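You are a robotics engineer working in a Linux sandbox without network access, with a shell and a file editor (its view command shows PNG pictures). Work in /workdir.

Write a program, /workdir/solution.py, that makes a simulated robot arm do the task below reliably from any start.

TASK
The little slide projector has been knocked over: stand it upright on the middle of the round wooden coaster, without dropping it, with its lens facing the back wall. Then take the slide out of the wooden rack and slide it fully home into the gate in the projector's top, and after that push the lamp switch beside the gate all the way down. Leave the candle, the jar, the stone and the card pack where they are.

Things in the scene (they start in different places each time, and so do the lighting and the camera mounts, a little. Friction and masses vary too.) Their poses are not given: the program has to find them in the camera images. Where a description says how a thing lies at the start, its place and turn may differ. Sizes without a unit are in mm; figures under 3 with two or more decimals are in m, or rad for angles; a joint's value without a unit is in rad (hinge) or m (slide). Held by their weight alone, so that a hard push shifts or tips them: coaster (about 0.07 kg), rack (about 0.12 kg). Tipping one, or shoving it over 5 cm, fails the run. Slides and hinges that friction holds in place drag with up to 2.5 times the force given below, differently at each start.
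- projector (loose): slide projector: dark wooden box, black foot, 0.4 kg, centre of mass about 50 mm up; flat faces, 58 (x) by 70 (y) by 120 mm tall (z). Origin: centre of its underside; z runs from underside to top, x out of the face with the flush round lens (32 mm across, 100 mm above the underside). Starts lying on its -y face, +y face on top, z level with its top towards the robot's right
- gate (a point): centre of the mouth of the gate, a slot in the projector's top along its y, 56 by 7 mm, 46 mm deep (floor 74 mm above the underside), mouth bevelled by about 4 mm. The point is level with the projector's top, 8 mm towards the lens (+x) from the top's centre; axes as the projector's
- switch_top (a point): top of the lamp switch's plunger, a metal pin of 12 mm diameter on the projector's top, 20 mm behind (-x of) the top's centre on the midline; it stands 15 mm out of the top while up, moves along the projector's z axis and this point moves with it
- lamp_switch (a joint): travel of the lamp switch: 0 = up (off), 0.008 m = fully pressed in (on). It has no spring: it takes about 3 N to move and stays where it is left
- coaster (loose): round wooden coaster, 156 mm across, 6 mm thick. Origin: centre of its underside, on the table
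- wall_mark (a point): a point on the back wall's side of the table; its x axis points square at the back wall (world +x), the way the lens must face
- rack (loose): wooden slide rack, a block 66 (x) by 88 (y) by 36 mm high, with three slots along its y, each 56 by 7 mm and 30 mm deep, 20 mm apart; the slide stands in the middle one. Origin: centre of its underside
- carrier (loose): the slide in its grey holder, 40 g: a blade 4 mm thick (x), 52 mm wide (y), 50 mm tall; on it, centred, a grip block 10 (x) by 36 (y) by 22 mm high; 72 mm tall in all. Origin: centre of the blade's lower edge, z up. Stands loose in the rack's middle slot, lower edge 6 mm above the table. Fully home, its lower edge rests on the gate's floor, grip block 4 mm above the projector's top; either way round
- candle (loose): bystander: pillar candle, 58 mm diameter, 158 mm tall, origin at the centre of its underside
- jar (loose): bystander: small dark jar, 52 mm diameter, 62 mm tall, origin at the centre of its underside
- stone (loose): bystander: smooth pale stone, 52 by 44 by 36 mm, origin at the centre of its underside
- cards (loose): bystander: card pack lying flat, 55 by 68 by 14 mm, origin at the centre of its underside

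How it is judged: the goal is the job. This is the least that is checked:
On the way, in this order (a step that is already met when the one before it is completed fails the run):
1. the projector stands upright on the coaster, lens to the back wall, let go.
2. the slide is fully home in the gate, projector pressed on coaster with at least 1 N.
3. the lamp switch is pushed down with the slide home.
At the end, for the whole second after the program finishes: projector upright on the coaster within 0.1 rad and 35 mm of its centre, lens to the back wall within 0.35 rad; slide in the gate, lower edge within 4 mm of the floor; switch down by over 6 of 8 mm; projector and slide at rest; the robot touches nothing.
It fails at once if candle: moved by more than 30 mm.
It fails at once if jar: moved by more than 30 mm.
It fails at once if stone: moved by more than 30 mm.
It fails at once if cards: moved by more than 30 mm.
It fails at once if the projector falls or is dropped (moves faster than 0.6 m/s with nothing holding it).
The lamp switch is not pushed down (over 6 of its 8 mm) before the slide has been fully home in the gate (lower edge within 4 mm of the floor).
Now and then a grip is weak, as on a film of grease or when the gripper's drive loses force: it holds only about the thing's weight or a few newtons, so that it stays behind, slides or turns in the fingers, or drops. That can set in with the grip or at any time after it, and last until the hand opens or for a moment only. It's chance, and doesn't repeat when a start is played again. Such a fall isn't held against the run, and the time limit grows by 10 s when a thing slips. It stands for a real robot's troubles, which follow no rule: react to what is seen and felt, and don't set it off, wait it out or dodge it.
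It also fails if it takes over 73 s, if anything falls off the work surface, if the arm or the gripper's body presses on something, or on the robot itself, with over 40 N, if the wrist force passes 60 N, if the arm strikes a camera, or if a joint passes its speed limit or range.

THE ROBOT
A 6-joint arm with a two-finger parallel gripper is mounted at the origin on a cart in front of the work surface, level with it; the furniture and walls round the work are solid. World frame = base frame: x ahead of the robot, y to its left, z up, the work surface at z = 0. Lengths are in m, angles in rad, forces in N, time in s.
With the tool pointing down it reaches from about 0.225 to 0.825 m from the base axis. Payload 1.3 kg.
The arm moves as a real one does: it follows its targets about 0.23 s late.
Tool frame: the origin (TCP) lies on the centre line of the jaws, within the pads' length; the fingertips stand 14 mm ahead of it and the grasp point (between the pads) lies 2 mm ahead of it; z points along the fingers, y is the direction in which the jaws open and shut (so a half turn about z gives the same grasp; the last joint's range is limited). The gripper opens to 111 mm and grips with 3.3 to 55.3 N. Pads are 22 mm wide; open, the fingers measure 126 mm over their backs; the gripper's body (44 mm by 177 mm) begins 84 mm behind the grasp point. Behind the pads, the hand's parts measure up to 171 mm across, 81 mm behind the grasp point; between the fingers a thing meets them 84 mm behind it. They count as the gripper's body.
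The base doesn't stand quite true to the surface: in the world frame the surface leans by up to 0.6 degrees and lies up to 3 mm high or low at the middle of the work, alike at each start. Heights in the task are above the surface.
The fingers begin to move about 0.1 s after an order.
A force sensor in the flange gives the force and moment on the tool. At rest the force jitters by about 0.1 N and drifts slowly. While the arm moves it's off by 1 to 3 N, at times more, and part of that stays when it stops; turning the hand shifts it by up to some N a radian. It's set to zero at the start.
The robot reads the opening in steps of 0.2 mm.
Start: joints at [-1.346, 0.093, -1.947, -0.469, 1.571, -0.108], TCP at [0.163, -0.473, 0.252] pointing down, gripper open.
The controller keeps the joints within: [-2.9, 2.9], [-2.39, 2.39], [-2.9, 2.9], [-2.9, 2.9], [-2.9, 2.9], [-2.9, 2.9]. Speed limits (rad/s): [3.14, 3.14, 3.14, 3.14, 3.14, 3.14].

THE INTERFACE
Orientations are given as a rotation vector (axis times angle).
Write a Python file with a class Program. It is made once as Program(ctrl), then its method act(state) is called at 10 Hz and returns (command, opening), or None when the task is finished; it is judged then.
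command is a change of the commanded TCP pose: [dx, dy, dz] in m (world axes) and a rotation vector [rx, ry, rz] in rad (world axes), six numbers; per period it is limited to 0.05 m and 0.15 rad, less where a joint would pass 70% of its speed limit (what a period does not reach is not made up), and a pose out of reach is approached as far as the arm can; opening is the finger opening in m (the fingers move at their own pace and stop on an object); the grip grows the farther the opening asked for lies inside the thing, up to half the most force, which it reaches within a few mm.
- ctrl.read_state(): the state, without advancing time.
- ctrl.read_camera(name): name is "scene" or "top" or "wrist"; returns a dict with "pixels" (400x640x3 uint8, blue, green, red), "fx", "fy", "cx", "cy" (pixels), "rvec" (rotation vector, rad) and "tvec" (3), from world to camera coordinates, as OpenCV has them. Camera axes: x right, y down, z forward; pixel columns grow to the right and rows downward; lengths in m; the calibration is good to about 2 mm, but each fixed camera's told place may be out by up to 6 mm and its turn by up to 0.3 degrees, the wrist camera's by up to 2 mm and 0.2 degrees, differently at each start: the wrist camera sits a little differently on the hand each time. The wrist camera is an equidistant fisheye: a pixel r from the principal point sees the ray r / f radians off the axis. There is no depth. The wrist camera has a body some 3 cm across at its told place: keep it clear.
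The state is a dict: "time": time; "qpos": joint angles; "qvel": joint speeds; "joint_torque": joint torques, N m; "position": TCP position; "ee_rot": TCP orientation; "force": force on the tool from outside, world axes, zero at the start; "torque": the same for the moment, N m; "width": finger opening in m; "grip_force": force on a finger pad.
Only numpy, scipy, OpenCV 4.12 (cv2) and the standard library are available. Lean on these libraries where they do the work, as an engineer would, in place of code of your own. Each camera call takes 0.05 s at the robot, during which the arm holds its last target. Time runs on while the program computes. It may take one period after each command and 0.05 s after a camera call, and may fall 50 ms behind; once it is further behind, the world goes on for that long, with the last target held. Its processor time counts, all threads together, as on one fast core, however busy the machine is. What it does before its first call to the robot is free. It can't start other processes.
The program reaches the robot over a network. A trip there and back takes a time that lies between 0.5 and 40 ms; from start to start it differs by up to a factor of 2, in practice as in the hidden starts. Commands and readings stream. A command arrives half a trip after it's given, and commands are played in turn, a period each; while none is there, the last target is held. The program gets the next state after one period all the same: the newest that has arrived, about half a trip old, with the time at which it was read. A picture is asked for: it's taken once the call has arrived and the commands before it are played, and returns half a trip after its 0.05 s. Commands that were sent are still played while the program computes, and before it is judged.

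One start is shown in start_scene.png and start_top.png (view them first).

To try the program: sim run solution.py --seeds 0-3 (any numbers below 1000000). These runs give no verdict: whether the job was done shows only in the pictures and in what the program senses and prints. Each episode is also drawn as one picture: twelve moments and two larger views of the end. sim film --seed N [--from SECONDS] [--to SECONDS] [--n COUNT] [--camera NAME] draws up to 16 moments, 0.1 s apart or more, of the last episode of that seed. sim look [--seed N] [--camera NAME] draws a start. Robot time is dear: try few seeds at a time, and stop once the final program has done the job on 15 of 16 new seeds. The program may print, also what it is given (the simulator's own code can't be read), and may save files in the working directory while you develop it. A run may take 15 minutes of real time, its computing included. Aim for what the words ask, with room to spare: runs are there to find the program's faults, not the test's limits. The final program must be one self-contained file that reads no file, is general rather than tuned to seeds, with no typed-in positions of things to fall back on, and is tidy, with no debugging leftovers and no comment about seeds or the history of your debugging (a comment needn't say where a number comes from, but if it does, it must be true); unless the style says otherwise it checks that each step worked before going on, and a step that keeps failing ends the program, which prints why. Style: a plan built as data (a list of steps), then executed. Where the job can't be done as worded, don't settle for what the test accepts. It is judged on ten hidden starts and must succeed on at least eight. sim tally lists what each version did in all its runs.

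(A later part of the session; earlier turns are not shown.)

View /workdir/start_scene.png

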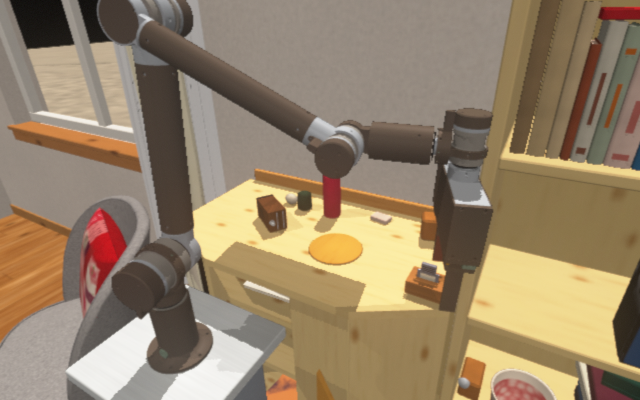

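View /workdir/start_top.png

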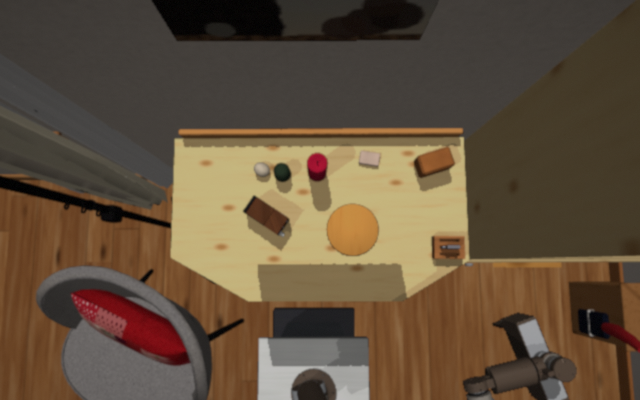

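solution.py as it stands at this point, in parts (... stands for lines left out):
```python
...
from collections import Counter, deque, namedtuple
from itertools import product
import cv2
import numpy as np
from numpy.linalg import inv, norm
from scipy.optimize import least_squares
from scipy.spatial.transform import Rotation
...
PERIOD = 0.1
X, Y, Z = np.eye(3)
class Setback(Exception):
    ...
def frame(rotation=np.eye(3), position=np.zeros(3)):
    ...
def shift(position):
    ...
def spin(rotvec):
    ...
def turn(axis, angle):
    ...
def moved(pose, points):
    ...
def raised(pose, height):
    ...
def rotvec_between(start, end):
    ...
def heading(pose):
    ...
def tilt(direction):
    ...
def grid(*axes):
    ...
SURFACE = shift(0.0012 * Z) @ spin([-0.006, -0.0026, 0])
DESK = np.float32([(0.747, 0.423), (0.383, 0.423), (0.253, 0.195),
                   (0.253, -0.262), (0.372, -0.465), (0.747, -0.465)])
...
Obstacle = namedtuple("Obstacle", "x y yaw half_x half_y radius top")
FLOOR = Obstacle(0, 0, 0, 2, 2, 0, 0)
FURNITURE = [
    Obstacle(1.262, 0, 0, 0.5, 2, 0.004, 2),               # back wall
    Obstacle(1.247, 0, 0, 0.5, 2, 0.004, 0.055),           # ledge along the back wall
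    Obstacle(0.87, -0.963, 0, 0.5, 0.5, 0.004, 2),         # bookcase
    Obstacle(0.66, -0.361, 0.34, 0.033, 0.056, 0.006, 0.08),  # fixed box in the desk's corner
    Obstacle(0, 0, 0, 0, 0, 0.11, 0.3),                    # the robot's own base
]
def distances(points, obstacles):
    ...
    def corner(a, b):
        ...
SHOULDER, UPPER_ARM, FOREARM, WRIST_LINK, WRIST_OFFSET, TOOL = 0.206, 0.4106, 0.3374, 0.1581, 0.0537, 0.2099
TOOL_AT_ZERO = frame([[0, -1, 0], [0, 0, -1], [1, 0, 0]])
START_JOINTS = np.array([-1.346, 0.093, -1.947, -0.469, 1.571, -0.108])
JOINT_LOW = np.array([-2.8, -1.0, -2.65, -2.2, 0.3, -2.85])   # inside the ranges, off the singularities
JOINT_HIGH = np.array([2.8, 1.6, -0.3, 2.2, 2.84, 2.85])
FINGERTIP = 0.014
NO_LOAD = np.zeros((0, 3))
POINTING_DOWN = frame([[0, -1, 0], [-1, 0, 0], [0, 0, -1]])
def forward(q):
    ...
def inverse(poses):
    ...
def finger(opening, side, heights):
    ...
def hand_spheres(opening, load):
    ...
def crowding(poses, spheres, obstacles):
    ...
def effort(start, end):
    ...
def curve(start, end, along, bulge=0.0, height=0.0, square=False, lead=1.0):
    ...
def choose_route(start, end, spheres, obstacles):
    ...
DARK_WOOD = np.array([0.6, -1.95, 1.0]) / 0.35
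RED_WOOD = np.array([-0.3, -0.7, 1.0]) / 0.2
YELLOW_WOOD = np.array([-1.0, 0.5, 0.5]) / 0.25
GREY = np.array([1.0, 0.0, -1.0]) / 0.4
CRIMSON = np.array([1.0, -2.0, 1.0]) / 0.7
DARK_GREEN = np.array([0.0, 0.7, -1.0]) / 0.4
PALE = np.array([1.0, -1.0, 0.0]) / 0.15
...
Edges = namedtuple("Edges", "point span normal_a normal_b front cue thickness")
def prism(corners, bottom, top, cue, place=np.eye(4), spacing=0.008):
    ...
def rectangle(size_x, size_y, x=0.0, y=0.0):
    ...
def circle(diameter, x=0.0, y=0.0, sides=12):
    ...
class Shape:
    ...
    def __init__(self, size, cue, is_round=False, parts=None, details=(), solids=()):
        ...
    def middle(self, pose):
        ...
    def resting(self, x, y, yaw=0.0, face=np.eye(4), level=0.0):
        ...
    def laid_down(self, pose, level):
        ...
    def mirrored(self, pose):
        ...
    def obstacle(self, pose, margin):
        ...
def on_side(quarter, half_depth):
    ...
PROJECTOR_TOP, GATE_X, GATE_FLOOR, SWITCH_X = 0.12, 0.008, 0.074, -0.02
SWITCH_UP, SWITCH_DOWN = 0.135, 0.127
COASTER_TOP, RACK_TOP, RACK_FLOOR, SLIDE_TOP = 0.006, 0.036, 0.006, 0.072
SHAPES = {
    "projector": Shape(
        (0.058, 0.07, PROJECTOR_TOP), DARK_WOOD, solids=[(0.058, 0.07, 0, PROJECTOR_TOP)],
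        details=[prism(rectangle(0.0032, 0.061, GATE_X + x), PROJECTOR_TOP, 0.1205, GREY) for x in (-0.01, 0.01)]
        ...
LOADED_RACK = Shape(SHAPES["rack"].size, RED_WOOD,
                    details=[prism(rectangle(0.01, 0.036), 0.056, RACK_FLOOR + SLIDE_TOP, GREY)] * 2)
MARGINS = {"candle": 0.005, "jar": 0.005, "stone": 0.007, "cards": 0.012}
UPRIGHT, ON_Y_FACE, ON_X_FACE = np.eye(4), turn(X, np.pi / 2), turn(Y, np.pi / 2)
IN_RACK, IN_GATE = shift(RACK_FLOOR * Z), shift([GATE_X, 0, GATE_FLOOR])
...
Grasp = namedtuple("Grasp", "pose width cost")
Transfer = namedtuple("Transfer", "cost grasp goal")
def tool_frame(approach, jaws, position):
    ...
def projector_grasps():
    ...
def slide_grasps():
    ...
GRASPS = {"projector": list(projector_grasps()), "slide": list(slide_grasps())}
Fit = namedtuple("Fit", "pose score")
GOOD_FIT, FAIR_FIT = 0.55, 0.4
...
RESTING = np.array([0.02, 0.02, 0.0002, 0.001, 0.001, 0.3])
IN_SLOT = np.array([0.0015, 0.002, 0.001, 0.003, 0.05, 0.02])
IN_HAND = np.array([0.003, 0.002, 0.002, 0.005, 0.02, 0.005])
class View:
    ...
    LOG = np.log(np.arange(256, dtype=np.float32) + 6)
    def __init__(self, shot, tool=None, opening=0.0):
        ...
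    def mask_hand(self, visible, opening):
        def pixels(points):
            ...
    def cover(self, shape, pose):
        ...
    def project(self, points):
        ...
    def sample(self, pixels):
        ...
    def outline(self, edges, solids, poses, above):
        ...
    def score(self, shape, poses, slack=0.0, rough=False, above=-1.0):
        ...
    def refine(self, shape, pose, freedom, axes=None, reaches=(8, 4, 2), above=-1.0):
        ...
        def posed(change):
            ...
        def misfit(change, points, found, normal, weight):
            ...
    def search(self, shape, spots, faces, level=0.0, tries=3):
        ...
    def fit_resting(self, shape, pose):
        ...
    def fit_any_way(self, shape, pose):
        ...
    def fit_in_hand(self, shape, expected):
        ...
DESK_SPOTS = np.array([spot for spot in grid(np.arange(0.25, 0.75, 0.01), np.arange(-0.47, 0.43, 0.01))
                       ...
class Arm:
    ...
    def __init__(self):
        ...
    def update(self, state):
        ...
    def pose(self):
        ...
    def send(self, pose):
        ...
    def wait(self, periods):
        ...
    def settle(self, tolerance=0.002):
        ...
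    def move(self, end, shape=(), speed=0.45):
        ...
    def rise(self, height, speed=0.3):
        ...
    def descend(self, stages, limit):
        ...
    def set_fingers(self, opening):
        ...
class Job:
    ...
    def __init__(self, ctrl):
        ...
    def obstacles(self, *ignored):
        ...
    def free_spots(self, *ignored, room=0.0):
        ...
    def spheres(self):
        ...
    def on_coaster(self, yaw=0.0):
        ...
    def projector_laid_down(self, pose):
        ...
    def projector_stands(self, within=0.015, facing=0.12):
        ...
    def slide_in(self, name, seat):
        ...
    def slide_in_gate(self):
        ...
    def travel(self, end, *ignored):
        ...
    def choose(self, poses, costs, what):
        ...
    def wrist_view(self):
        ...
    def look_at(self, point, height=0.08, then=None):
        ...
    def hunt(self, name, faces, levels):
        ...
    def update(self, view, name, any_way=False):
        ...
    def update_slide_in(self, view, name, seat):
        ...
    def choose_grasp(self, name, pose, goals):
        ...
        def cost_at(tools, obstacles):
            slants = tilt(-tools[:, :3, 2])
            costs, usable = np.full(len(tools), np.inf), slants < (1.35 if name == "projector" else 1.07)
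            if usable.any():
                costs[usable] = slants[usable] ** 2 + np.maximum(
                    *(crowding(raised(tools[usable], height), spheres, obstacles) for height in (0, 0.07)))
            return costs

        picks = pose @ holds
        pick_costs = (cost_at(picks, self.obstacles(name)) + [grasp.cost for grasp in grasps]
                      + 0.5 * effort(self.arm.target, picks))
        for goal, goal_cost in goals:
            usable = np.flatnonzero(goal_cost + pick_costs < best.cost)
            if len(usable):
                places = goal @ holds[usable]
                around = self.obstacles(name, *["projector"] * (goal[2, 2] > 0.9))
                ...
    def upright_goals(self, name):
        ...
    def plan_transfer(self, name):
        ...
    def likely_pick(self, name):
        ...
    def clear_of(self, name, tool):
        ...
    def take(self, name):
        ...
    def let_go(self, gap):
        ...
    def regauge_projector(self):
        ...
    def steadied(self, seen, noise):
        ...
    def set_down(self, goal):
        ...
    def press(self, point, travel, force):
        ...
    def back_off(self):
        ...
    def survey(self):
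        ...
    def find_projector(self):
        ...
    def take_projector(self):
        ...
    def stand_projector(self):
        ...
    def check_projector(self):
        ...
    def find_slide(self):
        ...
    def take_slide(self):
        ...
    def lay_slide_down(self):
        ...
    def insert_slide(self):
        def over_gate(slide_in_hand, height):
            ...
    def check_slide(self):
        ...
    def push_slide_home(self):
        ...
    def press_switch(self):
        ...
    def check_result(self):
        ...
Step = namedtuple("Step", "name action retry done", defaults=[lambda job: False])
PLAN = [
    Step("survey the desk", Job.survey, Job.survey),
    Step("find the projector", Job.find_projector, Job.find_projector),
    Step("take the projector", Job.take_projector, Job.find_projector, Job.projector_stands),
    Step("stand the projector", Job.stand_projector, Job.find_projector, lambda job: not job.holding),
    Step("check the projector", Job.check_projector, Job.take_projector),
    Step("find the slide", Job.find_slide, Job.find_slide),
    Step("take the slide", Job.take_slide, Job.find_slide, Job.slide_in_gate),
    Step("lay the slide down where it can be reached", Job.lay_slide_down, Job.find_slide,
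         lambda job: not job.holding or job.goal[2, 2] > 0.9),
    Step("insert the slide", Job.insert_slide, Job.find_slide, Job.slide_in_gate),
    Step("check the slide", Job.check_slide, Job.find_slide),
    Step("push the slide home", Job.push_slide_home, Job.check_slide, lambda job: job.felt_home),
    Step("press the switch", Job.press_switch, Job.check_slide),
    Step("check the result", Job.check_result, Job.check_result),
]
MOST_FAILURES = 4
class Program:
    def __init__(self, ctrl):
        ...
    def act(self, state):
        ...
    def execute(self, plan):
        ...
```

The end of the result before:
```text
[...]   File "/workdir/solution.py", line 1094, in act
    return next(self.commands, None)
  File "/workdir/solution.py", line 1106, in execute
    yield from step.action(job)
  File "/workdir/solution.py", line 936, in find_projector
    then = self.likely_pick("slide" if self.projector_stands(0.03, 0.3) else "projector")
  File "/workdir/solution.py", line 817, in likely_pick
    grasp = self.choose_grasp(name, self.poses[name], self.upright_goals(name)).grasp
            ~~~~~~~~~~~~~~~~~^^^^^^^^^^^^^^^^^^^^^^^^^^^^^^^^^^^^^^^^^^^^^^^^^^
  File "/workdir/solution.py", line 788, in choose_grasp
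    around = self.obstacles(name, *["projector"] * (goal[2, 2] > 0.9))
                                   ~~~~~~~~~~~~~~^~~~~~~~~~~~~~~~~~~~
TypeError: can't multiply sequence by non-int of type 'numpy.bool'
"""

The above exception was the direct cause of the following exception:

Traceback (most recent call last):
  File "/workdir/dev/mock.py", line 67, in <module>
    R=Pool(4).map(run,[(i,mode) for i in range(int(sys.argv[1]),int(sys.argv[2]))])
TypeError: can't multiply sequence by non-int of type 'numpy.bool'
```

```bash
cd /workdir; sed -i 's|around = self.obstacles(name, \*\["projector"\] \* (goal\[2, 2\] > 0.9))|around = self.obstacles(name, "projector") if goal[2, 2] > 0.9 else self.obstacles(name)|' solution.py; wc -l solution.py; grep -o "def [a-z_]*" solution.py | sort | uniq -d
export OMP_NUM_THREADS=1; (python3 dev/mock.py 0 120 | tail -n +3; echo PROJ; python3 dev/mock.py 0 70 proj; echo SLIDE;  python3 dev/mock.py 0 60 slide) 2>&1 | tail -70
```

```text
1119 solution.py
def __init__
def update
2 38.3 room 0.007 q 1.99 14.5 s, AGAIN | Done after 38.3 s. | 
3 30.6 room 0.019 q 1.93 Done after 30.6 s. | 
4 42.9 room 0.016 q 1.97 14.6 s, AGAIN | Done after 42.9 s. | 
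5 27.8 room 0.014 q 1.91 Done after 27.8 s. | 
6 28.3 room 0.024 q 1.95 Done after 28.3 s. | 
7 27.3 room 0.016 q 1.87 Done after 27.3 s. | 
8 27.8 room 0.075 q 1.88 Done after 27.8 s. | 
9 31.3 room 0.023 q 1.91 Done after 31.3 s. | 
10 27.5 room 0.003 q 1.97 Done after 27.5 s. | 
11 28.2 room 0.011 q 1.89 Done after 28.2 s. | 
12 36.0 room 0.017 q 1.91 13.7 s, AGAIN | Done after 36.0 s. | 
13 30.8 room 0.023 q 1.96 Done after 30.8 s. | 
14 28.1 room 0.023 q 1.96 Done after 28.1 s. | 
15 31.3 room 0.024 q 1.93 Done after 31.3 s. | 
49 5.5 room 0.040 q 1.96 rojector | 5.5 s, take the projector: there is no room to grasp the projector | Giving up: 'take the projector' failed 4 times. | 
ok 0.9916666666666667 times [27.1   28.5   35.525 38.41  42.9  ]
PROJ
7 0.6 room 0.107 q 0.00  there is no clear route | 0.6 s, find the projector: there is no clear route | Giving up: 'find the projector' failed 4 times. | 
60 40.0 room -0.001 q 1.97 14.2 s, AGAIN | Done after 40.0 s. | 
ok 0.9857142857142858 times [26.07  28.7   36.275 38.6   42.6  ]
SLIDE
0 11.0 room 0.025 q 1.93  to grasp the slide | 11.0 s, take the slide: there is no room to grasp the slide | Giving up: 'take the slide' failed 4 times. | 
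4 11.4 room 0.045 q 1.96  to grasp the slide | 11.4 s, take the slide: there is no room to grasp the slide | Giving up: 'take the slide' failed 4 times. | 
10 7.7 room 0.045 q 1.97 m to grasp the slide | 7.7 s, take the slide: there is no room to grasp the slide | Giving up: 'take the slide' failed 4 times. | 
11 11.2 room 0.039 q 1.97  to grasp the slide | 11.2 s, take the slide: there is no room to grasp the slide | Giving up: 'take the slide' failed 4 times. | 
16 10.9 room 0.051 q 1.86  to grasp the slide | 10.9 s, take the slide: there is no room to grasp the slide | Giving up: 'take the slide' failed 4 times. | 
22 10.9 room 0.031 q 1.82  to grasp the slide | 10.9 s, take the slide: there is no room to grasp the slide | Giving up: 'take the slide' failed 4 times. | 
25 11.0 room 0.051 q 1.85  to grasp the slide | 11.0 s, take the slide: there is no room to grasp the slide | Giving up: 'take the slide' failed 4 times. | 
26 11.1 room 0.032 q 1.93  to grasp the slide | 11.1 s, take the slide: there is no room to grasp the slide | Giving up: 'take the slide' failed 4 times. | 
27 10.5 room 0.032 q 1.97  to grasp the slide | 10.5 s, take the slide: there is no room to grasp the slide | Giving up: 'take the slide' failed 4 times. | 
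28 10.9 room 0.029 q 1.96  to grasp the slide | 10.9 s, take the slide: there is no room to grasp the slide | Giving up: 'take the slide' failed 4 times. | 
32 11.1 room 0.027 q 1.84  to grasp the slide | 11.1 s, take the slide: there is no room to grasp the slide | Giving up: 'take the slide' failed 4 times. | 
35 11.4 room 0.032 q 1.96  to grasp the slide | 11.4 s, take the slide: there is no room to grasp the slide | Giving up: 'take the slide' failed 4 times. | 
37 10.9 room 0.038 q 1.90  to grasp the slide | 10.9 s, take the slide: there is no room to grasp the slide | Giving up: 'take the slide' failed 4 times. | 
38 11.3 room 0.057 q 1.97  to grasp the slide | 11.3 s, take the slide: there is no room to grasp the slide | Giving up: 'take the slide' failed 4 times. | 
39 10.9 room 0.051 q 1.88  to grasp the slide | 10.9 s, take the slide: there is no room to grasp the slide | Giving up: 'take the slide' failed 4 times. | 
40 7.4 room 0.026 q 1.94 m to grasp the slide | 7.4 s, take the slide: there is no room to grasp the slide | Giving up: 'take the slide' failed 4 times. | 
46 11.8 room 0.049 q 1.96  to grasp the slide | 11.8 s, take the slide: there is no room to grasp the slide | Giving up: 'take the slide' failed 4 times. | 
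47 11.5 room 0.031 q 1.90  to grasp the slide | 11.5 s, take the slide: there is no room to grasp the slide | Giving up: 'take the slide' failed 4 times. | 
48 11.2 room 0.030 q 1.97  to grasp the slide | 11.2 s, take the slide: there is no room to grasp the slide | Giving up: 'take the slide' failed 4 times. | 
50 11.5 room 0.031 q 1.93  to grasp the slide | 11.5 s, take the slide: there is no room to grasp the slide | Giving up: 'take the slide' failed 4 times. | 
51 11.0 room 0.035 q 1.82  to grasp the slide | 11.0 s, take the slide: there is no room to grasp the slide | Giving up: 'take the slide' failed 4 times. | 
59 11.1 room 0.027 q 1.86  to grasp the slide | 11.1 s, take the slide: there is no room to grasp the slide | Giving up: 'take the slide' failed 4 times. | 
ok 0.6333333333333333 times [10.9  22.45 31.25 32.74 34.8 ]
```

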